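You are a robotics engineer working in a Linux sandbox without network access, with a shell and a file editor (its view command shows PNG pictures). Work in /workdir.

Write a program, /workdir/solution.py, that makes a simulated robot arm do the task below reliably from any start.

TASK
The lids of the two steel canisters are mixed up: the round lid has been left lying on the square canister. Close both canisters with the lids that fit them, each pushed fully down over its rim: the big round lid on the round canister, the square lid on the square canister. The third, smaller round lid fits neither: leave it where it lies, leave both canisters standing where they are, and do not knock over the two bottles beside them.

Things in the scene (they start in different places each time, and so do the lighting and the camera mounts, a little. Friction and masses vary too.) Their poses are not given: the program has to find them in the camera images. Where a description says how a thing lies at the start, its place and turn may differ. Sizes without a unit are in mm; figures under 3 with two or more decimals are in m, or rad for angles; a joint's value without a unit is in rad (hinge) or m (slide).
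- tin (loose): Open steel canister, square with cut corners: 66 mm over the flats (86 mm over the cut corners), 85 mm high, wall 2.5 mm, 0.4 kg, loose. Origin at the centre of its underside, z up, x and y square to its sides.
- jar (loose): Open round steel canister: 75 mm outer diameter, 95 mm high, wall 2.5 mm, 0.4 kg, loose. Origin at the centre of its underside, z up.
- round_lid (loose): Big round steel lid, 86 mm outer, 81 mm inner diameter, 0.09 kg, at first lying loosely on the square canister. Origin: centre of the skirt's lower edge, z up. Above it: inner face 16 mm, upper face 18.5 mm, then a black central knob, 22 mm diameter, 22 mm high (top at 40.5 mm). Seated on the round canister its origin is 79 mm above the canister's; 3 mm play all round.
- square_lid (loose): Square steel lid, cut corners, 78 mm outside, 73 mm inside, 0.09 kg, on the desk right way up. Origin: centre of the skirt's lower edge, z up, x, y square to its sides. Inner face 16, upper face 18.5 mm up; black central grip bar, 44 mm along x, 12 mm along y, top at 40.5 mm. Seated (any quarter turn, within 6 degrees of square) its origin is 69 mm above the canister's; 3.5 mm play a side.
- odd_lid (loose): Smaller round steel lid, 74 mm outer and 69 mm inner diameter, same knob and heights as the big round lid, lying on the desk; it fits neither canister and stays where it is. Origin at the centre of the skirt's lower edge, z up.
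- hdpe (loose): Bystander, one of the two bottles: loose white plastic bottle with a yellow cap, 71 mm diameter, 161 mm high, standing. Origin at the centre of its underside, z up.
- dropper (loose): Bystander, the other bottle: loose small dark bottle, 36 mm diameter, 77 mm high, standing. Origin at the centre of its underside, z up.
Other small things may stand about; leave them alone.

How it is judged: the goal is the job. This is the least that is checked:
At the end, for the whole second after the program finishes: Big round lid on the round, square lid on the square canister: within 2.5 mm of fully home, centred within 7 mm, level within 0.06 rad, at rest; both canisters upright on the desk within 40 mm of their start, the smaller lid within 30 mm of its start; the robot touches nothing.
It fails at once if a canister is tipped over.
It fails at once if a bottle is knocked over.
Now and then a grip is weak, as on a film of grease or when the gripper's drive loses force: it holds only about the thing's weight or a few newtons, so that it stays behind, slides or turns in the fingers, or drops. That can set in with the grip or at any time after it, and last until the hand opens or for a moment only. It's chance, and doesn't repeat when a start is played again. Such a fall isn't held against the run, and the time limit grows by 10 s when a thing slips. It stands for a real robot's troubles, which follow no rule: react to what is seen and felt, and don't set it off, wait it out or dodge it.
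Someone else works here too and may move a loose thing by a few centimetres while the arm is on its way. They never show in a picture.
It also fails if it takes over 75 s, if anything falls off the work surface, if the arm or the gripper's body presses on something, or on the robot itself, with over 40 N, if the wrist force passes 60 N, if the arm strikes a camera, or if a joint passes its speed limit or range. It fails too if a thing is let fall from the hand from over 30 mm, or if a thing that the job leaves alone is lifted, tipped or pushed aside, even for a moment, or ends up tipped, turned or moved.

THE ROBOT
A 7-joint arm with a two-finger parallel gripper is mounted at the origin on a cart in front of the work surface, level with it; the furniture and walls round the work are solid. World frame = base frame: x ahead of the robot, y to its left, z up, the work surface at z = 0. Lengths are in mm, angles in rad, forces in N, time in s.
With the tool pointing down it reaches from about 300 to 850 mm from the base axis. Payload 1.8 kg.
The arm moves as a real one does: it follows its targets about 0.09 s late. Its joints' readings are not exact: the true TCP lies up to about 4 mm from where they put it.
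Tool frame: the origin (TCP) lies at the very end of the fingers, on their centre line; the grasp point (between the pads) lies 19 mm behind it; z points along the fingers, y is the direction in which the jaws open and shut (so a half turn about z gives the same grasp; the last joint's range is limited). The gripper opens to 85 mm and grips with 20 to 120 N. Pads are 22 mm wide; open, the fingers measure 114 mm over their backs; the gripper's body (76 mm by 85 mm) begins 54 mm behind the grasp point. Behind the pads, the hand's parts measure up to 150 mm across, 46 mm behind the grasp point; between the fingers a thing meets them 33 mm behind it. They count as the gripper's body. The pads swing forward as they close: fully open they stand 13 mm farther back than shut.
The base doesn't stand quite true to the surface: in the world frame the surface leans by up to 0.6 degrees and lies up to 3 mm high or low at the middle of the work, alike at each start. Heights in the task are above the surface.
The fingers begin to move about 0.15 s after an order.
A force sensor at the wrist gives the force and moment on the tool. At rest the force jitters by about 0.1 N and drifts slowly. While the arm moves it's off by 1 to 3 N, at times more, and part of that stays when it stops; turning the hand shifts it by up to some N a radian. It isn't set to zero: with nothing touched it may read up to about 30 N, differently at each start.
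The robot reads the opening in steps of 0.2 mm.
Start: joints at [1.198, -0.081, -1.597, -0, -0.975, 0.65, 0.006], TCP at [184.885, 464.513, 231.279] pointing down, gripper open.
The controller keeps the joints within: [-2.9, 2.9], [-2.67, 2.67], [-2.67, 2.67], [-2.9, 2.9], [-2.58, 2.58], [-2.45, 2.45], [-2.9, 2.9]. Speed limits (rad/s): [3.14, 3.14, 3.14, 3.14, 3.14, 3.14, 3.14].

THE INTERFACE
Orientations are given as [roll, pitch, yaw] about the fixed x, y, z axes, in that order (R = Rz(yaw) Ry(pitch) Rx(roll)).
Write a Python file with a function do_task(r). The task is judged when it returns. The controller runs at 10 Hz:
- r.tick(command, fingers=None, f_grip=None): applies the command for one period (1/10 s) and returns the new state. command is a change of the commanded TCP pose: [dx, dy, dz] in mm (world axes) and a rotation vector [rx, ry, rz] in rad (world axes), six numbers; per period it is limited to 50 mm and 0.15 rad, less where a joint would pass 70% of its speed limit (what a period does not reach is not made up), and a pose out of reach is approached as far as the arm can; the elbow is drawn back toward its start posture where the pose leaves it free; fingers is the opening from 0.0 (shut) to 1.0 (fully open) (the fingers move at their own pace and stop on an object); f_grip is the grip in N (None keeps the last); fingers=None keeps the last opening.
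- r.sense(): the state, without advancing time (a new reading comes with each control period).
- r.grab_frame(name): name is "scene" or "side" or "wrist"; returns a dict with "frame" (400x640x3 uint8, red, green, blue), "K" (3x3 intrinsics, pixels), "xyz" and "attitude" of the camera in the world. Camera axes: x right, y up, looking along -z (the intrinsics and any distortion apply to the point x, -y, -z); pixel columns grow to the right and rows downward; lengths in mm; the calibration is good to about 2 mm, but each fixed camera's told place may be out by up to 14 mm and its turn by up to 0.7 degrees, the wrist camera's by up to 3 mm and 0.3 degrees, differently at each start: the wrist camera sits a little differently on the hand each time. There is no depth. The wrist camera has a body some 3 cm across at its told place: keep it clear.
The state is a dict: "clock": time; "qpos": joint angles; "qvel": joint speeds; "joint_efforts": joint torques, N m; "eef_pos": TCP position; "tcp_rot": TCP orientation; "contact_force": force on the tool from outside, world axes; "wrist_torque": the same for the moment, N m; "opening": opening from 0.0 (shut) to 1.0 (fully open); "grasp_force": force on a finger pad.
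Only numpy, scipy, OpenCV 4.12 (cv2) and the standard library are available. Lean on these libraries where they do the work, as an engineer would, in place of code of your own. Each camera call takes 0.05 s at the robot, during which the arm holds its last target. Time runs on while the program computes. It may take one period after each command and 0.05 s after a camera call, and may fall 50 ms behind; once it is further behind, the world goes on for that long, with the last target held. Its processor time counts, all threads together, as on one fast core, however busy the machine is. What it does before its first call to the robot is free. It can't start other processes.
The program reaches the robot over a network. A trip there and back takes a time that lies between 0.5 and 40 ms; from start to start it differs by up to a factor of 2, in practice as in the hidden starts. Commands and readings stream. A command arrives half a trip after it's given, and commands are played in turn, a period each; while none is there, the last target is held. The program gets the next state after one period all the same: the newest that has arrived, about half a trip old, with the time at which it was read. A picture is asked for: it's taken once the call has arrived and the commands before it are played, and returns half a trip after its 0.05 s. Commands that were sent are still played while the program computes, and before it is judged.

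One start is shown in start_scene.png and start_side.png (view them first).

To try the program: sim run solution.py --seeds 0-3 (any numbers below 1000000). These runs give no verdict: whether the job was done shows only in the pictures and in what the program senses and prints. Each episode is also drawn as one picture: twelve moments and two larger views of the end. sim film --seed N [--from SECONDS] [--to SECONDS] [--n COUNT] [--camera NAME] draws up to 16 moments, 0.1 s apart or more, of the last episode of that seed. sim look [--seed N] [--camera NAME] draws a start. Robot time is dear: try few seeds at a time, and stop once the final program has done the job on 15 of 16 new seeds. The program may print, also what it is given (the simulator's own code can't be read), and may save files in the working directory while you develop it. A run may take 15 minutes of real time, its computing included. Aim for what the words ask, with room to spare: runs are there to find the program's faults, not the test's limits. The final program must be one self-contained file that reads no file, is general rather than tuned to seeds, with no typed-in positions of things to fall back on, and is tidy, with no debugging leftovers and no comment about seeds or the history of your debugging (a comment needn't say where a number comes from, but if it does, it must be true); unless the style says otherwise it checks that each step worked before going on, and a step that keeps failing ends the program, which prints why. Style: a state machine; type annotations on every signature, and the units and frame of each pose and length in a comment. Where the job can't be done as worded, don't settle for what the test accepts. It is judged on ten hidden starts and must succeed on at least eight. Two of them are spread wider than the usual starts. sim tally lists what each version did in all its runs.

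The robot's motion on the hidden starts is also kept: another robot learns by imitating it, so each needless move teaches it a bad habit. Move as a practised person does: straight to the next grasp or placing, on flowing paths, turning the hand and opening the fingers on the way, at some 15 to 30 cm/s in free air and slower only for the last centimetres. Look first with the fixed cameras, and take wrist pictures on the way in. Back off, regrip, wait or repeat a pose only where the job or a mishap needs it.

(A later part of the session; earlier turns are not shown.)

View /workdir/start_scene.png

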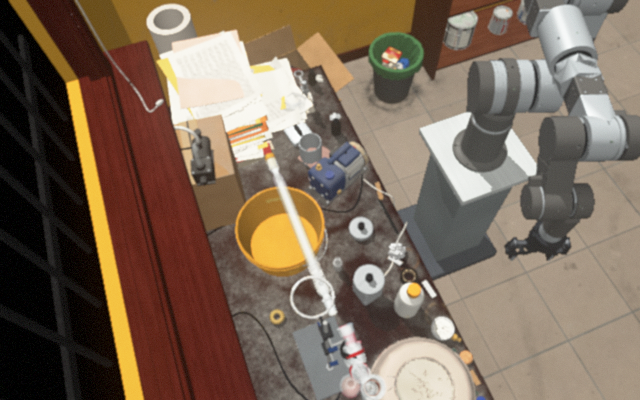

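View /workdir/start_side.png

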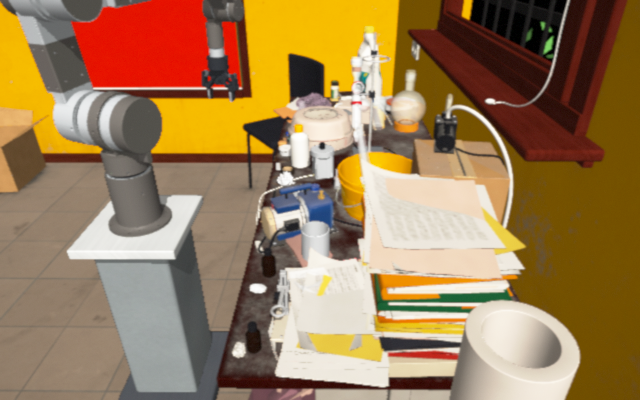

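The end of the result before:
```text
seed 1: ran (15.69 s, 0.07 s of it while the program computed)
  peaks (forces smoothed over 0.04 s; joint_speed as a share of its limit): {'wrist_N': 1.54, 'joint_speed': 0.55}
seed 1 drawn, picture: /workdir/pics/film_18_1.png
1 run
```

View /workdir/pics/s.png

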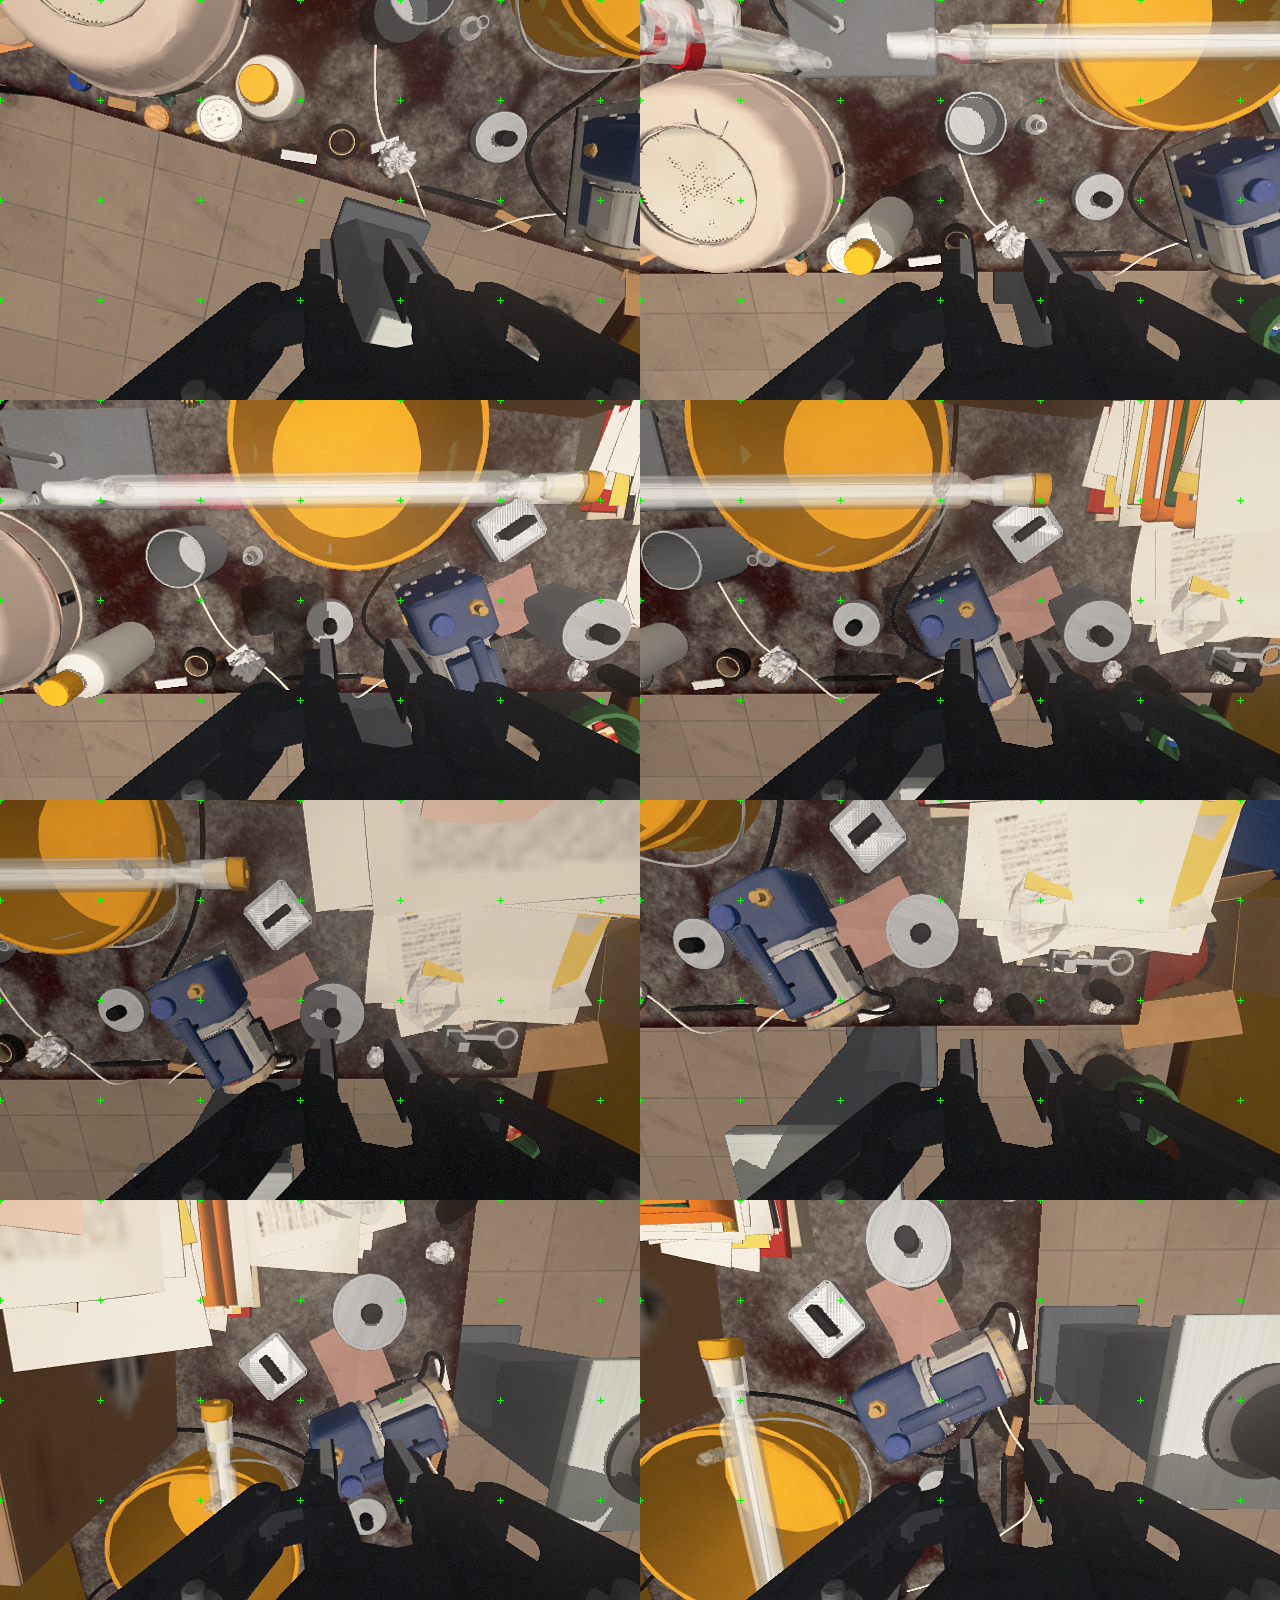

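```bash
cd /workdir; python3 -c "
from common import *
from scipy.optimize import least_squares
L,F=pickle.load(open(sorted(glob.glob('data/sv_*'))[-1],'rb'))
S=[f for f in F if f['name']=='still']
print('sheet corner',tri([(S[4],(316,108)),(S[6],(212,145)),(S[3],(557,136))]))
print('low stack corner',tri([(S[4],(365,201)),(S[5],(319,121)),(S[6],(358,73)),(S[3],(492,218))]))
print('low stack corner2',tri([(S[4],(398,235)),(S[5],(367,160))]))
print('tube end',tri([(S[2],(602,86)),(S[3],(410,89)),(S[4],(249,73)),(S[6],(217,203)),(S[7],(80,141))]))
print('tube L',tri([(S[1],(247,42)),(S[2],(42,93))]))
print('app tip',tri([(S[1],(188,62)),(S[2],(38,100))]))
print('sq bar',tri([(S[2],(516,129)),(S[3],(388,129)),(S[4],(276,116)),(S[5],(222,28)),(S[7],(180,118))]))
print('knob',tri([(S[2],(609,234)),(S[3],(464,237)),(S[5],(280,133)),(S[6],(372,113)),(S[7],(266,38))]))
print('book red',tri([(S[3],(451,112)),(S[7],(149,60)),(S[6],(250,116))]))
print('orange',tri([(S[3],(503,120)),(S[6],(234,104))]))
print('handle end',tri([(S[4],(222,260)),(S[5],(157,213)),(S[7],(338,186))]))
print('handle front',tri([(S[4],(186,226)),(S[5],(105,140)),(S[7],(262,222))]))
print('motor end',tri([(S[4],(243,282)),(S[5],(205,220)),(S[7],(375,162))]))
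print('pump c1',tri([(S[2],(490,177)),(S[3],(339,172)),(S[4],(227,162)),(S[5],(150,68)),(S[7],(214,204))]))
print('pump c2',tri([(S[2],(412,202)),(S[3],(270,200)),(S[4],(155,186)),(S[5],(76,96))]))
ob=[(S[2],[(228,35),(250,120),(358,168),(460,110),(489,20)]),(S[3],[(45,20),(90,130),(190,171),(280,125),(308,30)]),(S[1],[(420,30),(460,110),(545,130)])]
def res(p): return [np.linalg.norm(back(f,u,p[2])[:2]-p[:2])-p[3] for f,U in ob for u in U]
print('bucket',least_squares(res,[740,70,140,140]).x)
ob=[(S[1],[(100,72),(185,130),(200,190),(150,255),(70,272)]),(S[2],[(0,112),(60,160),(75,215),(30,275)]),(S[0],[(35,10),(90,80),(160,95),(225,45)])]
r=least_squares(res,[540,600,80,140]);print('cooker',r.x,r.fun.round())
"
```

```text
sheet corner (array([ 651.8, -217.6,  263.3]), [array([-0. , -0.8]), array([ 0. , -0.1]), array([-0.2,  0.8])])
low stack corner (array([ 532.9, -281.7,   95.1]), [array([-0.2,  0.3]), array([ 1.3, -4.1]), array([ 1.7, -0.7]), array([-1.8,  1.7])])
low stack corner2 (array([ 476.8, -338.9,   74.2]), [array([ 2.5, -0.9]), array([-2.7,  1.2])])
tube end (array([ 688.1, -147.2,  161.9]), [array([-4.2,  4. ]), array([0.7, 0.7]), array([-3.4, -2.2]), array([-1.4, -0.3]), array([-2.1, -4. ])])
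tube L (array([689. , 384.4, 163.4]), [array([0.6, 2.1]), array([-1.2, -1.9])])
app tip (array([687.2, 480.3,  58.7]), [array([0.7, 1.8]), array([-1.1, -1.7])])
sq bar (array([ 644.8, -157.9,   33.9]), [array([1.6, 0.3]), array([ 1.2, -0. ]), array([-0.9, -1.4]), array([ 0.8, -2.3]), array([4.1, 2.6])])
knob (array([ 520.3, -236.9,  120.6]), [array([-0.4,  2.2]), array([-0.7, -0.4]), array([ 0.3, -4. ]), array([0.8, 0.2]), array([ 1.1, -1. ])])
book red (array([ 668.1, -230.6,   56.3]), [array([-0.8, -0.7]), array([-0.6, -3.7]), array([0.7, 2.3])])
orange (array([ 661.5, -245.3,  153.6]), [array([ 1.5, -1.9]), array([2., 1.])])
handle end (array([443.7, -89.6, 119.6]), [array([-0.1, 10.6]), array([  1.5, -17.5]), array([6.5, 1.6])])
handle front (array([520.9, -68.7, 165.2]), [array([-0.5,  3.4]), array([-2.4, -8.6]), array([ 5.2, -1.7])])
motor end (array([ 396.4, -110.2,   64.5]), [array([ 5.3, -1.8]), array([-7.5, -2.2]), array([ 4.5, -1.2])])
pump c1 (array([590.6, -86.9, 101.3]), [array([-3.4,  0.5]), array([1.9, 5.5]), array([-13. ,  -2.5]), array([-4.5, -4.1]), array([  0.3, -17.7])])
pump c2 (array([557.2,   0.7,  93.8]), [array([-0.5,  0.1]), array([1.5, 2.1]), array([-2.9, -2. ]), array([2.3, 0.1])])
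bucket [738.28213207  83.75290501 126.34998024 133.83616436]
cooker [547.32588888 633.04801779  39.61868816 144.90933888] [ -9.  -2.  -1.  -5.  29.   3.  14.   9.  -8. -13.  -3.  -4. -12.]
```

```bash
cd /workdir; python3 -c "
from common import *
ims=[]
def crop(f,P):
  u=proj(f,P);im=cv2.getRectSubPix(f['frame'],(130,130),(float(u[0]),float(u[1])));return cv2.resize(im,None,fx=3,fy=3,interpolation=cv2.INTER_NEAREST)
fs=sorted(glob.glob('data/sv_*'))
S=[f for f in pickle.load(open(fs[0],'rb'))[1] if f['name']=='still']
T=[f for f in pickle.load(open(fs[1],'rb'))[1] if f['name']=='still']
ims=[crop(S[4],(445,-255,60)),crop(S[5],(445,-255,60)),crop(S[6],(445,-255,60)),crop(S[9],(445,-255,60)),crop(S[2],(520,200,80)),crop(S[6],(520,200,80)),crop(S[3],(530,95,20)),crop(S[7],(530,95,20)),crop(T[1],(610,285,70)),crop(T[2],(610,285,70)),crop(T[7],(645,-158,20)),crop(T[4],(520,-237,100))]
save('pics/s.png',np.vstack([np.hstack(ims[i:i+4]) for i in range(0,12,4)]))
"
```

View /workdir/pics/s.png

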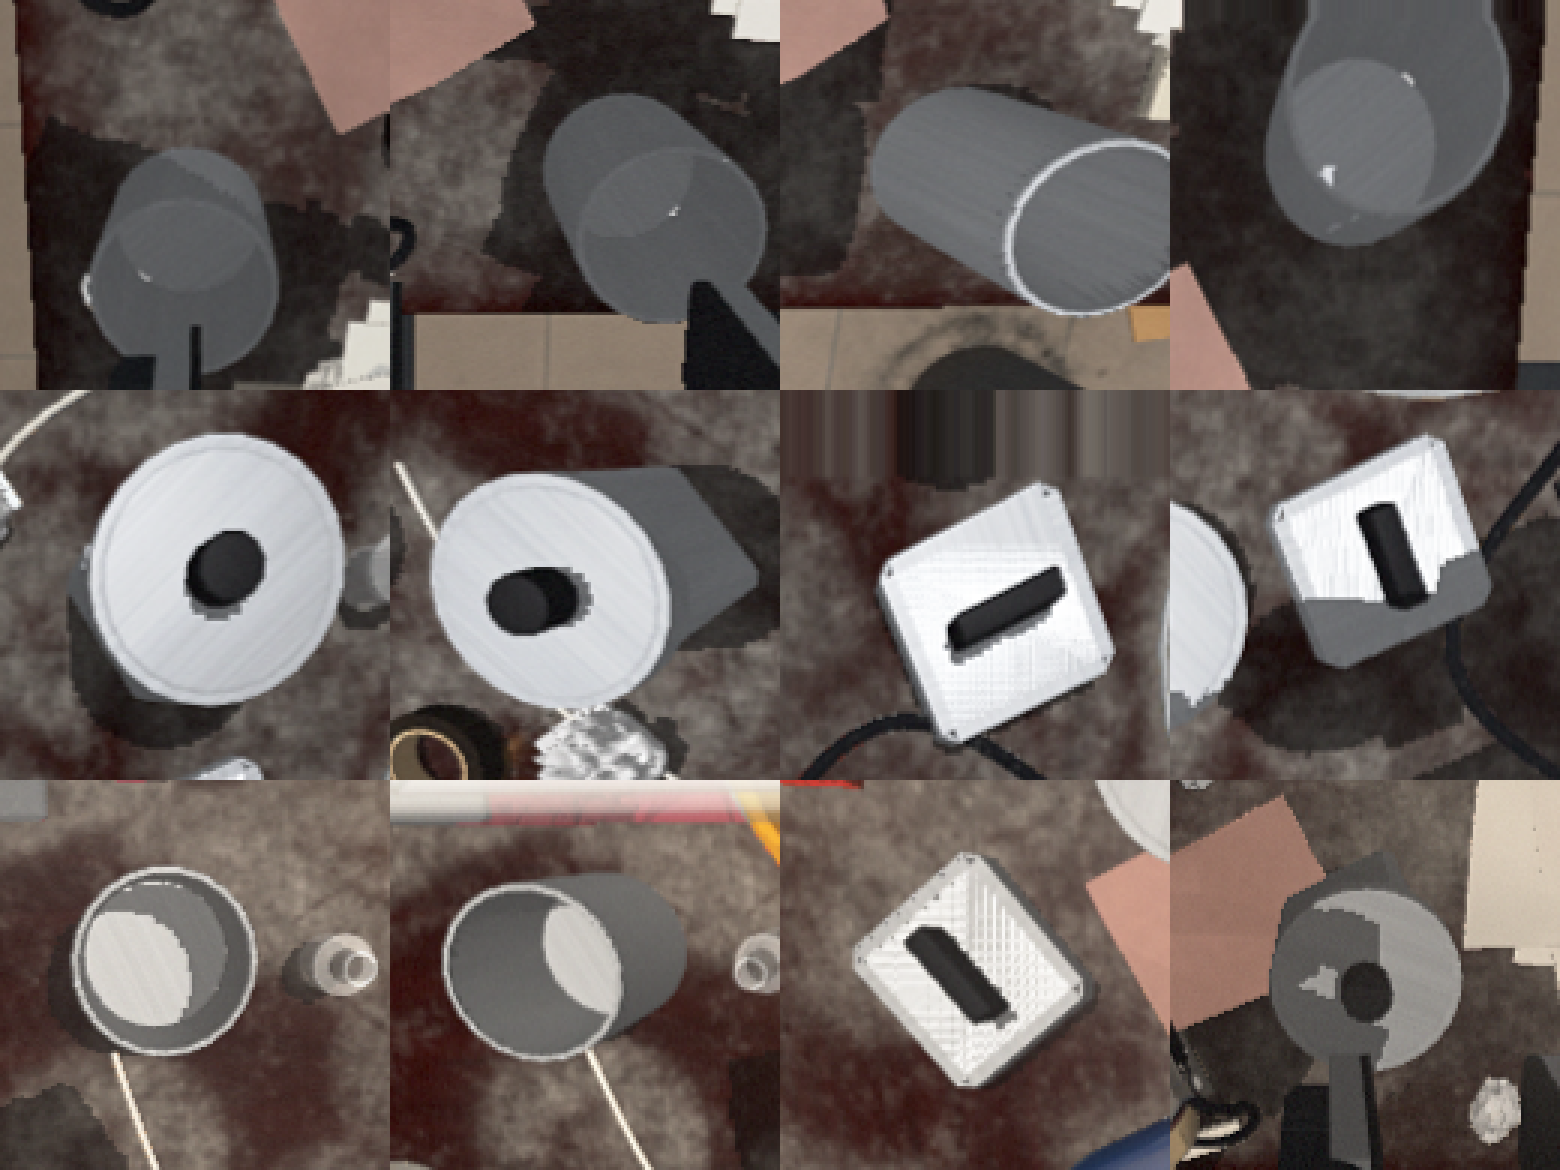

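```bash
cd /workdir; mkdir -p src; cat > src/a_geometry.py <<'E'
"""Close two steel canisters with the lids that fit them.

The fixed overhead camera finds the things; pictures from the wrist camera, taken on the way in,
refine them by fitting the edges of their known shapes. A held lid and its canister are measured
by the same camera, so the errors of the camera mount and of the joint readings mostly cancel.
A state machine (Job) picks and places each lid, and checks every step.

Conventions: lengths in mm, angles in rad, forces in N, times in s. "World" is the robot's base
frame. A Pose is a 4x4 transform from the named frame to the world, unless a comment names another
parent. A Hand is the TCP pose as [x, y, z, roll, pitch, yaw] in the world, with the yaw unwrapped.
"""
from __future__ import annotations

from collections import deque
from dataclasses import dataclass, field
from enum import Enum, auto
from typing import Any, Callable

import cv2
import numpy as np
from scipy.interpolate import BSpline
from scipy.ndimage import maximum_filter
from scipy.spatial.transform import Rotation

cv2.setNumThreads(1)

Array = np.ndarray
Pose = np.ndarray
Hand = np.ndarray


# ---------------------------------------------------------------------------------------------
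# Geometry
# ---------------------------------------------------------------------------------------------

def make_pose(xyz: Any, rpy: Any = (0.0, 0.0, 0.0)) -> Pose:
    """Pose from a position (mm) and roll, pitch, yaw (rad), both in the parent frame."""
    pose = np.eye(4)
    pose[:3, :3] = Rotation.from_euler("xyz", rpy).as_matrix()
    pose[:3, 3] = xyz
    return pose


def hand_pose(hand: Hand) -> Pose:
    return make_pose(hand[:3], hand[3:])


def transform(pose: Pose, points: Array) -> Array:
    """Points (..., 3; mm) from the pose's own frame to its parent."""
    return points @ pose[:3, :3].T + pose[:3, 3]


def displaced(pose: Pose, step: Array) -> Pose:
    """The pose shifted by step[:3] (mm) and turned about its origin by step[3:] (rad), parent axes."""
    moved = pose.copy()
    moved[:3, :3] = cv2.Rodrigues(step[3:])[0] @ pose[:3, :3]
    moved[:3, 3] += step[:3]
    return moved


def displacement(start: Pose, end: Pose) -> Array:
    """The step for which displaced(start, step) is end."""
    turn = cv2.Rodrigues(end[:3, :3] @ start[:3, :3].T)[0].ravel()
    return np.r_[end[:3, 3] - start[:3, 3], turn]


def yaw_of(pose: Pose) -> float:
    return float(np.arctan2(pose[1, 0], pose[0, 0]))


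def tilt_of(pose: Pose) -> float:
    """Angle (rad) between the pose's z axis and its parent's."""
    return float(np.arccos(np.clip(pose[2, 2], -1.0, 1.0)))


def wrap(angle: Any, period: float = 2 * np.pi) -> Any:
    return (angle + period / 2) % period - period / 2


def gap(a: Pose, b: Pose) -> float:
    """Horizontal distance (mm) between the origins of two poses."""
    return float(np.linalg.norm(a[:2, 3] - b[:2, 3]))


# ---------------------------------------------------------------------------------------------
# The things' shapes (mm, each in its own frame)
# ---------------------------------------------------------------------------------------------

class Outline:
    """A convex horizontal section: its corners, and points along it with outward normals."""

    def __init__(self, corners: Array, points: Array, normals: Array) -> None:
        self.corners, self.points, self.normals = corners, points, normals


def circle(diameter: float) -> Outline:
    angles = np.linspace(0, 2 * np.pi, max(16, round(0.8 * diameter)), endpoint=False)
    normals = np.c_[np.cos(angles), np.sin(angles)]
    return Outline(normals * diameter / 2, normals * diameter / 2, normals)


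def rectangle(length: float, width: float, cut: float) -> Outline:
    """A rectangle with its corners cut back by `cut` along each side; points on the sides only."""
    corners, points, normals = [], [], []
    for normal in np.array([[1.0, 0.0], [0.0, 1.0], [-1.0, 0.0], [0.0, -1.0]]):
        along = np.array([-normal[1], normal[0]])
        middle = normal * [length / 2, width / 2]
        half = np.abs(along) @ [length / 2, width / 2] - cut
        corners += [middle - half * along, middle + half * along]
        for offset in np.linspace(1.5 - half, half - 1.5, max(2, round(half / 2))):
            points.append(middle + offset * along)
            normals.append(normal)
    return Outline(np.array(corners), np.array(points), np.array(normals))


@dataclass(frozen=True, eq=False)
class Shape:
    name: str
    outline: Outline                # outer wall
    top: float                      # height of the rim or of the lid's upper face
    radius: float                   # of the circle that encloses it
    period: float                   # turn (rad) after which it looks the same; 0 if round
    mouth: Outline | None = None    # inner edge of a canister's rim
    grip: Outline | None = None     # a lid's black knob or bar


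LID_FACE = 18.5     # upper face, above a lid's origin
LID_DEPTH = 16.0    # inner face, above a lid's origin
GRIP_TOP = 40.5     # top of the knob or bar, above a lid's origin

JAR = Shape("round canister", circle(75), 95.0, 37.5, 0.0, mouth=circle(70))
TIN = Shape("square canister", rectangle(66, 66, 5.2), 85.0, 43.0, np.pi / 2,
            mouth=rectangle(61, 61, 4.0))
ROUND_LID = Shape("round lid", circle(86), LID_FACE, 43.0, 0.0, grip=circle(22))
SQUARE_LID = Shape("square lid", rectangle(78, 78, 6.0), LID_FACE, 51.0, np.pi,
                   grip=rectangle(44, 12, 1.0))
ODD_LID = Shape("small lid", circle(74), LID_FACE, 37.0, 0.0, grip=circle(22))


@dataclass
class Edges:
    """Sample points on a shape's visible edges, in its own frame."""
    points: Array       # (n, 3) mm
    tangents: Array     # (n, 3) along the edge
    outward: Array      # (n, 3) away from the shape's axis
    polarity: Array     # +1: brighter on the inner side, -1: darker, 0: either
    on_grip: Array      # True on the knob or bar, whose edges are rounded off


def visible_edges(shape: Shape, eye: Array) -> Edges:
    """The edges seen from `eye` (mm, in the shape's frame, above it)."""
    parts = []

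    def ring(outline: Outline, z: float, keep: Any, polarity: int, on_grip: bool) -> None:
        (x, y), (nx, ny) = outline.points[keep].T, outline.normals[keep].T
        one = np.ones_like(x)
        parts.append(np.stack([x, y, z * one, -ny, nx, 0 * one, nx, ny, 0 * one,
                               polarity * one, on_grip * one], 1))

    def wall(outline: Outline, low: float, high: float, polarity: int, on_grip: bool) -> Array:
        """Add the foot and the two flanks of a wall; return which of its points face the eye."""
        facing = ((eye[:2] - outline.points) * outline.normals).sum(1) > 0
        ring(outline, low, facing, polarity, on_grip)
        if facing.any():
            sight = outline.corners - eye[:2]
            across = np.array([-eye[1], eye[0]]) / np.hypot(*eye[:2])
            bearing = np.arctan2(sight @ across, -sight @ eye[:2] / np.hypot(*eye[:2]))
            slant = min(1.0, 2 * np.hypot(*eye[:2]) / abs(eye[2]))
            heights = np.linspace(low, high, 2 + round(slant * (high - low) / 8))[1:-1]
            for index, side in ((bearing.argmax(), across), (bearing.argmin(), -across)):
                rows = [[*outline.corners[index], z, 0, 0, 1, *side, 0, polarity, on_grip]
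                        for z in heights]
                parts.append(np.array(rows, float).reshape(-1, 11))
        return facing

    wall(shape.outline, 0.0, shape.top, 0, False)
    ring(shape.outline, shape.top, slice(None), 1, False)
    if shape.mouth:
        ring(shape.mouth, shape.top, slice(None), -1, False)
    if shape.grip:
        facing = wall(shape.grip, shape.top, GRIP_TOP, -1, True)
        ring(shape.grip, GRIP_TOP - 1.0, ~facing, -1, True)
    rows = np.vstack(parts)
    return Edges(rows[:, 0:3], rows[:, 3:6], rows[:, 6:9], rows[:, 9], rows[:, 10] > 0)


# ---------------------------------------------------------------------------------------------
# Obstacles
# ---------------------------------------------------------------------------------------------

def block(x: float, y: float, low: float, high: float, radius: float = 0.0, half_x: float = 0.0,
          half_y: float = 0.0, yaw: float = 0.0) -> Array:
    """An upright prism (mm, world) whose section is a rectangle grown by `radius`."""
    return np.array([x, y, low, high, radius, half_x, half_y, yaw])


# Keep-out volumes of the bench's fixed equipment, triangulated from wrist pictures (mm, world).
# They are only steered round; every thing that is handled is found in the pictures.
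GLASS_TUBE = block(688, 120, 147, 178, radius=4, half_x=12, half_y=264)
BUCKET = block(738, 84, 0, 130, radius=136)
FIXTURES = np.array([
    GLASS_TUBE,
    BUCKET,
    block(497, -72, 0, 120, radius=10, half_x=92, half_y=38, yaw=0.38),     # pump
    block(492, -68, 0, 152, radius=10, half_x=52, half_y=4, yaw=0.38),      # pump's handle
    block(800, -420, 0, 270, half_x=148, half_y=185),                       # tall paper stack
    block(790, -300, 250, 275, half_x=138, half_y=83),                      # its top sheets
    block(590, -450, 0, 95, half_x=80, half_y=135),                         # low paper stack
    block(545, 630, 0, 150, radius=155),                                    # cooker
    block(745, 560, 0, 480, radius=30, half_x=45, half_y=165),              # stand and glassware
    block(611, 212, 0, 72, radius=15),                                      # vial
])

WORK_AREA = np.array([[385.0, -440.0], [790.0, 500.0]])     # desk within reach: x, y (mm, world)


def distance_to(blocks: Array, points: Array) -> Array:
    """Signed distance (mm) from world points (..., 3) to the nearest of the blocks."""
    x, y, z = np.moveaxis(points, -1, 0).astype(np.float32)
    nearest = np.full(x.shape, 1e4, np.float32)
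    for cx, cy, low, high, radius, half_x, half_y, yaw in blocks.astype(np.float32):
        cos, sin = np.cos(yaw), np.sin(yaw)
        u = np.abs(cos * (x - cx) + sin * (y - cy)) - half_x
        v = np.abs(cos * (y - cy) - sin * (x - cx)) - half_y
        side = (np.sqrt(np.maximum(u, 0) ** 2 + np.maximum(v, 0) ** 2)
                + np.minimum(np.maximum(u, v), 0) - radius)
        over = z - high if low == 0 else np.maximum(z - high, low - z)
        distance = (np.sqrt(np.maximum(side, 0) ** 2 + np.maximum(over, 0) ** 2)
                    + np.minimum(np.maximum(side, over), 0))
        nearest = np.minimum(nearest, distance)
    return nearest


E
cat > src/b_vision.py <<'E'
# ---------------------------------------------------------------------------------------------
# Vision
# ---------------------------------------------------------------------------------------------

FAINT_EDGE = 0.012      # slope of log brightness (per pixel) of an edge that counts half
MIN_EDGE_POINTS = 25    # fewer visible edge points than this do not fix a pose


class View:
    """One picture, its camera, and which of its pixels show the things unhidden."""

    def __init__(self, shot: dict[str, Any]) -> None:
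        # Camera frame (mm) in the world, with x right, y down and z along the line of sight.
        self.camera = make_pose(shot["xyz"], shot["attitude"]) @ np.diag([1.0, -1.0, -1.0, 1.0])
        self.to_camera = np.linalg.inv(self.camera)
        matrix = np.asarray(shot["K"], float)
        self.focal, self.centre = matrix[0, 0], matrix[:2, 2]
        self.rgb = np.ascontiguousarray(shot["frame"])
        log_rgb = cv2.LUT(self.rgb, np.log(np.arange(256, dtype=np.float32) + 12))
        mix = np.array([[1 / 3, 1 / 3, 1 / 3], [-0.7, 0.0, 0.7]], np.float32)
        self.tones = cv2.GaussianBlur(cv2.transform(log_rgb, mix), (3, 3), 0.6)  # brightness, blue
        self.slopes = slopes_of(self.tones)
        self.clear = np.zeros(self.rgb.shape[:2], np.uint8)
        self.clear[3:-3, 3:-3] = 1

    def project(self, points: Array) -> Array:
        """Pixels of world points (..., 3; mm)."""
        local = transform(self.to_camera, points)
        return self.focal * local[..., :2] / np.maximum(local[..., 2:], 1.0) + self.centre

    def hide(self, points: Array, margin: int) -> None:
        """Mark the convex hull of world points (mm), grown by `margin` pixels, as hidden."""
        hull = cv2.convexHull(np.clip(self.project(points), -3000, 3000).astype(np.int32))
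        cv2.fillConvexPoly(self.clear, hull, 0)
        cv2.polylines(self.clear, [hull], True, 0, 2 * margin + 1)

    def plan_view(self, image: Array, area: Array, z: float, cell: float) -> tuple[Array, Array]:
        """The image laid on the level plane at height z (mm) over `area` ([[x, y], [x, y]]).

        Rows run along world x and columns along world y; also returns which cells are unhidden.
        """
        size = tuple(int(n) for n in np.ceil((area[1] - area[0]) / cell)[::-1])
        plane = np.array([[0, cell, area[0, 0]], [cell, 0, area[0, 1]], [0, 0, z], [0, 0, 1]])
        matrix = np.array([[self.focal, 0, self.centre[0]], [0, self.focal, self.centre[1]],
                           [0, 0, 1]]) @ (self.to_camera @ plane)[:3]
        flags = cv2.INTER_LINEAR | cv2.WARP_INVERSE_MAP
        return (cv2.warpPerspective(image, matrix, size, flags=flags, borderMode=cv2.BORDER_REPLICATE),
                cv2.warpPerspective(self.clear, matrix, size, flags=flags))


def slopes_of(tones: Array) -> Array:
    """Four channels: both tones' slopes along the rows, then both down the columns."""
    return cv2.merge([cv2.Scharr(tones, -1, 1, 0, scale=1 / 32),
                      cv2.Scharr(tones, -1, 0, 1, scale=1 / 32)])


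def sample(image: Array, pixels: Array) -> Array:
    """The image's values at pixels (n, 2) or (n, m, 2); zero outside it."""
    grid = pixels.astype(np.float32).reshape(len(pixels), -1, 2)
    values = cv2.remap(image, grid, None, cv2.INTER_LINEAR)
    return values.reshape(pixels.shape[:-1] + image.shape[2:])


@dataclass
class Estimate:
    """A thing's pose, and the covariance of a step (see `displaced`) from it to the truth."""
    pose: Pose
    covariance: Array
    quality: float = 0.0    # agreement of the shape's visible edges with the picture, up to 1
    seen: float = 0.0       # share of its edges that was unhidden


def spread(across: float, height: float, tilt: float, turn: float) -> Array:
    """Covariance from standard deviations: horizontal, vertical (mm), tilt, turn (rad)."""
    return np.diag(np.square([across, across, height, tilt, tilt, turn]))


@dataclass
class Trace:
    """The unhidden edge points of a shape as they fall in a picture."""
    pixels: Array
    normals: Array      # unit, in the picture, outward
    jacobian: Array     # (n, 6) pixels along the normal per step of the pose
    polarity: Array
    on_grip: Array
    seen: float


def trace(view: View, shape: Shape, pose: Pose) -> Trace:
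    rotation, origin = pose[:3, :3], pose[:3, 3]
    edges = visible_edges(shape, (view.camera[:3, 3] - origin) @ rotation)
    arms = edges.points @ rotation.T
    pixels = view.project(origin + arms)
    along = view.project(origin + arms + edges.tangents @ rotation.T) - pixels
    outward = view.project(origin + arms + edges.outward @ rotation.T) - pixels
    normals = along[:, ::-1] * [1, -1] / (np.linalg.norm(along, axis=1, keepdims=True) + 1e-9)
    normals *= np.sign((normals * outward).sum(1, keepdims=True))
    depth = np.maximum(transform(view.to_camera, origin + arms)[:, 2:], 1.0)
    local = np.c_[normals * view.focal, -(normals * (pixels - view.centre)).sum(1)] / depth
    shift = local @ view.camera[:3, :3].T
    keep = sample(view.clear, pixels) > 0
    return Trace(pixels[keep], normals[keep], np.c_[shift, np.cross(arms, shift)][keep],
                 edges.polarity[keep], edges.on_grip[keep], float(keep.mean()))


def edge_response(view: View, edge: Trace, offsets: Array) -> tuple[Array, Array]:
    """Strength and agreement (-1..1) of the picture's edges at offsets (pixels) from the trace."""
    slopes = sample(view.slopes, edge.pixels[:, None] + offsets[:, None] * edge.normals[:, None])
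    nx, ny = edge.normals.T.astype(np.float32)[..., None]
    light, blue = slopes[..., 0] * nx + slopes[..., 2] * ny, slopes[..., 1] * nx + slopes[..., 3] * ny
    across = light ** 2 + blue ** 2
    total = np.einsum("...i,...i", slopes, slopes)
    expected = np.where(light * edge.polarity[:, None] > 0.5 * np.abs(blue), 0.15, 1.0)
    agreement = (2 * across - total) / (total + FAINT_EDGE ** 2)
    return np.sqrt(across) * expected, np.minimum(agreement, agreement * expected)


def fit(view: View, shape: Shape, start: Pose, prior: Estimate,
        reaches: tuple[float, ...] = (6.0, 3.5, 2.0)) -> Estimate:
    """Move the shape from `start` until its edges lie on the picture's, weighing in the prior.

    Each round looks for edges within one of the `reaches` (pixels).
    """
    prior_weight = np.linalg.inv(prior.covariance)
    pose, weight = start, prior_weight
    for reach in reaches:
        edge = trace(view, shape, pose)
        if len(edge.pixels) < MIN_EDGE_POINTS:
            return Estimate(pose, prior.covariance, 0.0, edge.seen)
        offsets = np.arange(-reach - 0.5, reach + 0.75, 0.5)
        strength, agreement = edge_response(view, edge, offsets)
        before, here, after = strength[:, :-2], strength[:, 1:-1], strength[:, 2:]
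        merit = ((here >= before) & (here > after)) * np.maximum(agreement[:, 1:-1], 0)
        merit *= here / (here + 2 * FAINT_EDGE)
        best = np.arange(len(merit)), (merit * np.exp(-(offsets[1:-1] / reach) ** 2)).argmax(1)
        bend = np.minimum(before[best] - 2 * here[best] + after[best], -1e-9)
        found = offsets[1:-1][best[1]] + np.clip(0.25 * (before[best] - after[best]) / bend, -0.25, 0.25)
        trust = merit[best] * np.where(edge.on_grip, 0.2, 1.0)
        pull, step = prior_weight @ displacement(pose, prior.pose), np.zeros(6)
        for scale in reach * np.array([0.7, 0.45, 0.3, 0.3]):
            robust = trust / (1 + ((found - edge.jacobian @ step) / scale) ** 2) ** 2
            weight = prior_weight + edge.jacobian.T @ (edge.jacobian * robust[:, None])
            step = np.linalg.solve(weight, pull + edge.jacobian.T @ (robust * found))
        pose = displaced(pose, step)
    return Estimate(pose, np.linalg.inv(weight), *judge(view, shape, pose))


def judge(view: View, shape: Shape, pose: Pose) -> tuple[float, float]:
    """How well the picture shows the shape at this pose (up to 1), and the share that is unhidden."""
    edge = trace(view, shape, pose)
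    if len(edge.pixels) < MIN_EDGE_POINTS:
        return 0.0, edge.seen
    agreement = edge_response(view, edge, np.zeros(1))[1][:, 0]
    return float(np.average(agreement, weights=np.where(edge.on_grip, 1.5, 1.0))), edge.seen


def outline_kernels(shape: Shape, yaw: float, cell: float) -> tuple[Array, Array]:
    """Kernels that match the doubled edge directions of the shape's top in a plan view."""
    half = int(shape.radius / cell) + 3
    kernels = np.zeros((2, 2 * half + 1, 2 * half + 1), np.float32)
    turn = np.array([[np.cos(yaw), np.sin(yaw)], [-np.sin(yaw), np.cos(yaw)]])
    for outline in filter(None, (shape.outline, shape.mouth)):
        rows, columns = (np.round(outline.points @ turn / cell).astype(int) + half).T
        nx, ny = (outline.normals @ turn).T / np.sqrt(len(rows))
        np.add.at(kernels[0], (rows, columns), ny ** 2 - nx ** 2)
        np.add.at(kernels[1], (rows, columns), 2 * nx * ny)
    return kernels[0], kernels[1]


def candidates(view: View, shape: Shape, area: Array, z: float, count: int) -> list[Pose]:
    """The likeliest level poses of the shape, its origin at height z (mm) within `area`."""
    cell = 2.5      # mm
    padded = area + np.array([[-1.0], [1.0]]) * (shape.radius + 5)
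    tones, clear = view.plan_view(view.tones, padded, z + shape.top, cell)
    slopes = slopes_of(tones)
    along, down = slopes[..., :2], slopes[..., 2:]
    norm = clear / ((slopes ** 2).sum(2) + (2 * FAINT_EDGE) ** 2)
    fields = [cv2.GaussianBlur(doubled.sum(2) * norm, (3, 3), 0.8)
              for doubled in (along ** 2 - down ** 2, 2 * along * down)]
    yaws = np.arange(8) * np.pi / 16 if shape.period else np.zeros(1)
    scores = np.array([sum(cv2.filter2D(image, -1, kernel, borderType=cv2.BORDER_CONSTANT)
                           for image, kernel in zip(fields, outline_kernels(shape, yaw, cell)))
                       for yaw in yaws])
    score = scores.max(0)
    rows, columns = np.nonzero(score == maximum_filter(score, 7))
    places = np.c_[padded[0] + cell * np.c_[rows, columns], np.full(len(rows), z)]
    free = distance_to(FIXTURES, places + [0, 0, 10]) > -10
    free &= ((places[:, :2] >= area[0]) & (places[:, :2] <= area[1])).all(1)
    poses = []
    for i in np.flatnonzero(free)[np.argsort(-score[rows, columns][free])[:count]]:
        yaw = yaws[scores[:, rows[i], columns[i]].argmax()]
        turns = [make_pose(places[i], (0, 0, yaw + quarter))
                 for quarter in np.arange(0, max(shape.period, 0.1), np.pi / 2)]
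        poses.append(min(turns, key=lambda pose: grip_brightness(view, shape, pose)))
    return poses


def grip_brightness(view: View, shape: Shape, pose: Pose) -> float:
    """Mean log brightness where a lid's knob or bar should be."""
    if not shape.grip:
        return 0.0
    points = np.c_[0.7 * shape.grip.points, np.full(len(shape.grip.points), GRIP_TOP - 9)]
    return float(sample(view.tones, view.project(transform(pose, points)))[:, 0].mean())


E
cat src/a_*.py src/b_*.py > v.py
cat >> common.py <<'E'
def draw(m,view,shape,pose,im,s=1,off=(0,0),col=(0,255,0)):
    for p in m.trace(view,shape,pose).pixels: cv2.circle(im,tuple(int(x) for x in ((p-off+.5)*s-.5)*16),8,col,-1,cv2.LINE_AA,4)
E
cat > t1.py <<'E'
from common import *
import v as m,time
D=load()
for i,d in enumerate(D):
    t=time.process_time();V=m.View(d['scene']);print('--',i)
    for sh,z in ((m.ROUND_LID,85),(m.SQUARE_LID,0),(m.JAR,0),(m.ODD_LID,0)):
        E=[m.fit(V,sh,p,m.Estimate(p,m.spread(10,2,.01,.2)),(2.5,1.5)) for p in m.candidates(V,sh,m.WORK_AREA,z,8)]
        o=np.argsort([-e.quality for e in E])
        print('%16s'%sh.name,' | '.join('#%d %4.0f %4.0f q%.2f g%.1f'%(k,*E[k].pose[:2,3],E[k].quality,m.grip_brightness(V,sh,E[k].pose)) for k in o[:4]))
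    print(time.process_time()-t)
E
python3 t1.py
```

```text
-- 0
       round lid #0  532 -220 q0.80 g4.1 | #5  461  430 q0.44 g5.2 | #2  629  306 q0.36 g4.8 | #4  485  453 q0.36 g5.3
      square lid #0  655 -142 q0.60 g4.2 | #7  445  418 q0.34 g5.2 | #5  511  117 q0.27 g4.5 | #6  769 -146 q0.26 g4.5
  round canister #1  475  436 q0.66 g0.0 | #2  624  308 q0.65 g0.0 | #0  528  149 q0.47 g0.0 | #5  750  295 q0.38 g0.0
       small lid #0  512  114 q0.96 g4.3 | #1  454  418 q0.81 g5.1 | #4  508 -272 q0.56 g4.5 | #2  612  286 q0.46 g4.8
0.7285853870000001
-- 1
       round lid #0  505  213 q0.94 g4.5 | #5  502  382 q0.45 g5.2 | #2  535  132 q0.44 g4.8 | #1  421 -261 q0.42 g5.0
      square lid #0  523   96 q0.86 g4.6 | #6  492  181 q0.40 g4.8 | #5  402 -325 q0.37 g5.0 | #4  740 -151 q0.32 g4.6
  round canister #0  518  388 q0.61 g0.0 | #1  420 -272 q0.59 g0.0 | #5  510  213 q0.40 g0.0 | #6  500  216 q0.37 g0.0
       small lid #0  498  369 q0.77 g5.1 | #2  522   97 q0.53 g4.8 | #6  498  186 q0.46 g4.9 | #1  397 -330 q0.45 g5.0
0.6056779370000003
-- 2
       round lid #0  505 -297 q0.61 g4.3 | #2  557  129 q0.36 g4.6 | #1  747  311 q0.33 g4.6 | #3  531  223 q0.32 g4.7
      square lid #0  546   93 q0.87 g4.4 | #1  446 -136 q0.26 g4.8 | #5  766 -160 q0.25 g4.5 | #2  743  259 q0.22 g4.1
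  round canister #2  536  219 q0.57 g0.0 | #1  525  358 q0.51 g0.0 | #3  502 -297 q0.44 g0.0 | #0  619 -152 q0.38 g0.0
       small lid #0  610 -202 q0.84 g4.3 | #1  507  330 q0.74 g5.2 | #5  480 -355 q0.51 g4.7 | #3  415  495 q0.47 g5.6
0.5943625629999998
-- 3
       round lid #0  607  352 q0.95 g4.2 | #5  499  165 q0.41 g4.7 | #3  519  443 q0.39 g5.3 | #2  592  -96 q0.35 g4.3
      square lid #0  583 -149 q0.80 g4.1 | #7  599  331 q0.44 g4.6 | #3  475  136 q0.40 g4.5 | #1  746 -244 q0.30 g5.5
  round canister #1  507  435 q0.60 g0.0 | #2  491 -237 q0.51 g0.0 | #0  491  167 q0.41 g0.0 | #5  610  344 q0.41 g0.0
       small lid #0  474  134 q0.97 g4.2 | #1  492  415 q0.78 g5.1 | #6  607  335 q0.35 g4.8 | #2  475 -285 q0.30 g5.1
0.5831377460000002
-- 4
       round lid #0  464 -303 q0.74 g4.3 | #1  547  171 q0.55 g4.7 | #4  443  404 q0.50 g5.2 | #6  721 -120 q0.40 g4.7
      square lid #0  534  134 q0.89 g4.6 | #5  427  385 q0.44 g5.2 | #6  717 -179 q0.34 g4.8 | #4  733 -169 q0.27 g4.9
  round canister #0  565  337 q0.65 g0.0 | #1  460  405 q0.51 g0.0 | #5  464 -300 q0.40 g0.0 | #6  741  271 q0.38 g0.0
       small lid #2  725 -177 q0.75 g4.4 | #0  435  385 q0.70 g5.1 | #3  410  489 q0.52 g5.6 | #1  555  316 q0.48 g5.0
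0.5773064570000002
-- 5
       round lid #0  543  314 q0.96 g4.6 | #3  458  427 q0.48 g5.2 | #4  536  169 q0.30 g5.0 | #2  469  447 q0.29 g5.2
      square lid #0  689 -156 q0.47 g5.2 | #7  533  291 q0.40 g5.0 | #3  512  136 q0.35 g4.8 | #5  445  415 q0.29 g5.1
  round canister #1  473  434 q0.63 g0.0 | #0  527  169 q0.49 g0.0 | #4  545  320 q0.43 g0.0 | #3  753  292 q0.38 g0.0
       small lid #0  511  135 q0.97 g4.6 | #1  450  417 q0.78 g5.1 | #6  537  294 q0.41 g5.0 | #7  481  441 q0.34 g5.4
0.5743070120000002
-- 6
       round lid #0  404 -281 q0.81 g4.7 | #1  575  443 q0.48 g5.5 | #2  504  212 q0.44 g4.9 | #3  523  345 q0.42 g5.0
      square lid #0  485  181 q0.91 g4.7 | #7  512  314 q0.40 g5.2 | #1  555  416 q0.32 g5.2 | #5  741 -146 q0.24 g4.6
  round canister #2  565  433 q0.65 g0.0 | #0  515  338 q0.51 g0.0 | #4  408 -286 q0.44 g0.0 | #1  582 -153 q0.40 g0.0
       small lid #1  574 -202 q0.84 g4.4 | #0  496  318 q0.76 g5.2 | #3  567  437 q0.63 g5.5 | #5  481  181 q0.52 g4.9
0.5810872079999996
-- 7
       round lid #0  564  390 q0.95 g4.6 | #3  547  186 q0.41 g5.0 | #7  645 -120 q0.36 g4.8 | #1  538 -200 q0.34 g4.7
      square lid #0  637 -170 q0.66 g4.6 | #4  522  157 q0.34 g4.7 | #3  726  254 q0.27 g4.3 | #7  750 -163 q0.26 g4.6
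  round canister #1  414  408 q0.56 g0.0 | #2  534 -201 q0.49 g0.0 | #0  537  187 q0.42 g0.0 | #5  565  394 q0.42 g0.0
       small lid #0  523  154 q0.97 g4.6 | #1  392  386 q0.77 g5.1 | #3  393  494 q0.51 g5.6 | #2  517 -250 q0.33 g4.7
0.598281493
-- 8
       round lid #0  532  307 q0.97 g4.6 | #2  577  180 q0.39 g4.9 | #7  521  428 q0.38 g5.2 | #3  739  336 q0.31 g4.7
      square lid #6  521  282 q0.43 g4.8 | #3  668 -119 q0.41 g5.0 | #4  482  391 q0.33 g5.2 | #2  558  149 q0.33 g4.7
  round canister #1  512  415 q0.57 g0.0 | #0  569  180 q0.55 g0.0 | #2  537 -171 q0.50 g0.0 | #4  740  302 q0.35 g0.0
       small lid #0  557  148 q0.97 g4.6 | #1  490  394 q0.78 g5.2 | #5  524  287 q0.57 g4.8 | #2  521 -224 q0.48 g4.9
0.5884644440000004
-- 9
       round lid #0  566  332 q0.91 g4.3 | #4  609 -141 q0.56 g4.8 | #3  483  127 q0.53 g4.6 | #2  496  121 q0.34 g4.8
      square lid #0  600 -198 q0.81 g4.6 | #4  472   84 q0.44 g4.6 | #5  465  192 q0.43 g4.7 | #2  428 -320 q0.30 g5.3
  round canister #1  463  387 q0.56 g0.0 | #2  450 -267 q0.52 g0.0 | #3  731  280 q0.43 g0.0 | #7  573  330 q0.41 g0.0
       small lid #0  472   83 q0.96 g4.3 | #1  445  363 q0.69 g5.1 | #2  393  491 q0.49 g5.6 | #7  469  393 q0.44 g5.6
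0.582646274
-- 10
       round lid #0  526 -189 q0.89 g4.1 | #2  556  325 q0.46 g4.9 | #6  645  -99 q0.39 g4.6 | #3  529  205 q0.39 g4.9
      square lid #0  631 -154 q0.67 g4.3 | #2  514 -252 q0.44 g4.4 | #3  545  300 q0.36 g4.8 | #6  508  178 q0.28 g4.7
  round canister #2  561  327 q0.62 g0.0 | #1  449  422 q0.51 g0.0 | #0  523  209 q0.37 g0.0 | #5  733  290 q0.36 g0.0
       small lid #0  508  178 q0.97 g4.4 | #1  434  404 q0.71 g5.1 | #4  501 -248 q0.53 g4.7 | #3  563  332 q0.50 g5.5
0.5862443689999992
-- 11
       round lid #0  537  270 q0.94 g4.6 | #1  527  103 q0.61 g5.0 | #4  498  412 q0.41 g5.2 | #5  558  354 q0.33 g4.7
      square lid #0  508   61 q0.91 g4.9 | #6  525  244 q0.42 g4.9 | #2  457  384 q0.30 g5.2 | #1  455 -144 q0.27 g4.8
  round canister #0  483  401 q0.65 g0.0 | #1  546 -198 q0.38 g0.0 | #2  756  281 q0.37 g0.0 | #6  539  262 q0.33 g0.0
       small lid #0  465  382 q0.79 g5.2 | #1  427  490 q0.46 g5.6 | #2  530 -259 q0.44 g4.8 | #3  532 -248 q0.35 g4.8
0.5742482460000007
-- 12
       round lid #0  523 -237 q0.76 g4.4 | #2  531  178 q0.53 g4.4 | #1  582  291 q0.38 g4.8 | #5  479  414 q0.38 g5.0
      square lid #0  513  142 q0.88 g4.4 | #6  508 -297 q0.47 g4.5 | #3  565  264 q0.37 g4.7 | #7  513   21 q0.29 g4.6
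  round canister #0  475  407 q0.65 g0.0 | #1  579  292 q0.64 g0.0 | #5  744  286 q0.35 g0.0 | #4  531  177 q0.33 g0.0
       small lid #0  457  384 q0.78 g5.1 | #7  670 -142 q0.52 g5.1 | #2  416  495 q0.48 g5.6 | #1  568  271 q0.43 g5.0
0.5789602609999989
-- 13
       round lid #0  444 -237 q0.89 g4.3 | #1  502  113 q0.57 g5.0 | #4  560 -134 q0.43 g4.7 | #2  737  312 q0.34 g4.6
      square lid #0  481   71 q0.89 g4.8 | #5  425 -301 q0.44 g4.5 | #4  510  272 q0.43 g4.9 | #6  551 -188 q0.36 g4.7
  round canister #0  530  293 q0.58 g0.0 | #1  427  420 q0.57 g0.0 | #6  739  289 q0.40 g0.0 | #3  438 -232 q0.38 g0.0
       small lid #2  554 -192 q0.74 g4.4 | #1  403  401 q0.70 g5.2 | #0  518  269 q0.44 g4.9 | #5  433 -294 q0.39 g4.8
0.5681108209999994
-- 14
       round lid #0  536 -179 q0.82 g4.6 | #1  519  206 q0.51 g5.0 | #3  539  351 q0.41 g5.0 | #2  742  327 q0.32 g4.7
      square lid #0  499  173 q0.92 g4.8 | #1  523 -241 q0.45 g4.7 | #3  736  274 q0.27 g4.4 | #6  603 -263 q0.25 g4.8
  round canister #0  529  344 q0.49 g0.0 | #3  642  308 q0.44 g0.0 | #5  744  306 q0.42 g0.0 | #2  538 -178 q0.39 g0.0
       small lid #0  511  320 q0.72 g5.2 | #1  600 -261 q0.66 g4.7 | #6  497  174 q0.47 g4.8 | #3  512 -232 q0.37 g5.0
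0.577780820000001
-- 15
       round lid #0  575  315 q0.94 g4.8 | #2  529  199 q0.40 g4.9 | #4  742 -217 q0.31 g5.5 | #3  479 -202 q0.30 g4.7
      square lid #0  660 -154 q0.51 g5.0 | #7  566  293 q0.44 g4.9 | #1  509  160 q0.39 g4.9 | #4  728  265 q0.28 g4.1
  round canister #1  480  443 q0.56 g0.0 | #2  476 -201 q0.51 g0.0 | #0  521  190 q0.41 g0.0 | #3  734  295 q0.38 g0.0
       small lid #0  507  159 q0.97 g4.7 | #1  462  421 q0.79 g5.1 | #2  458 -251 q0.32 g4.7 | #3  412  331 q0.21 g4.6
0.70752931
```

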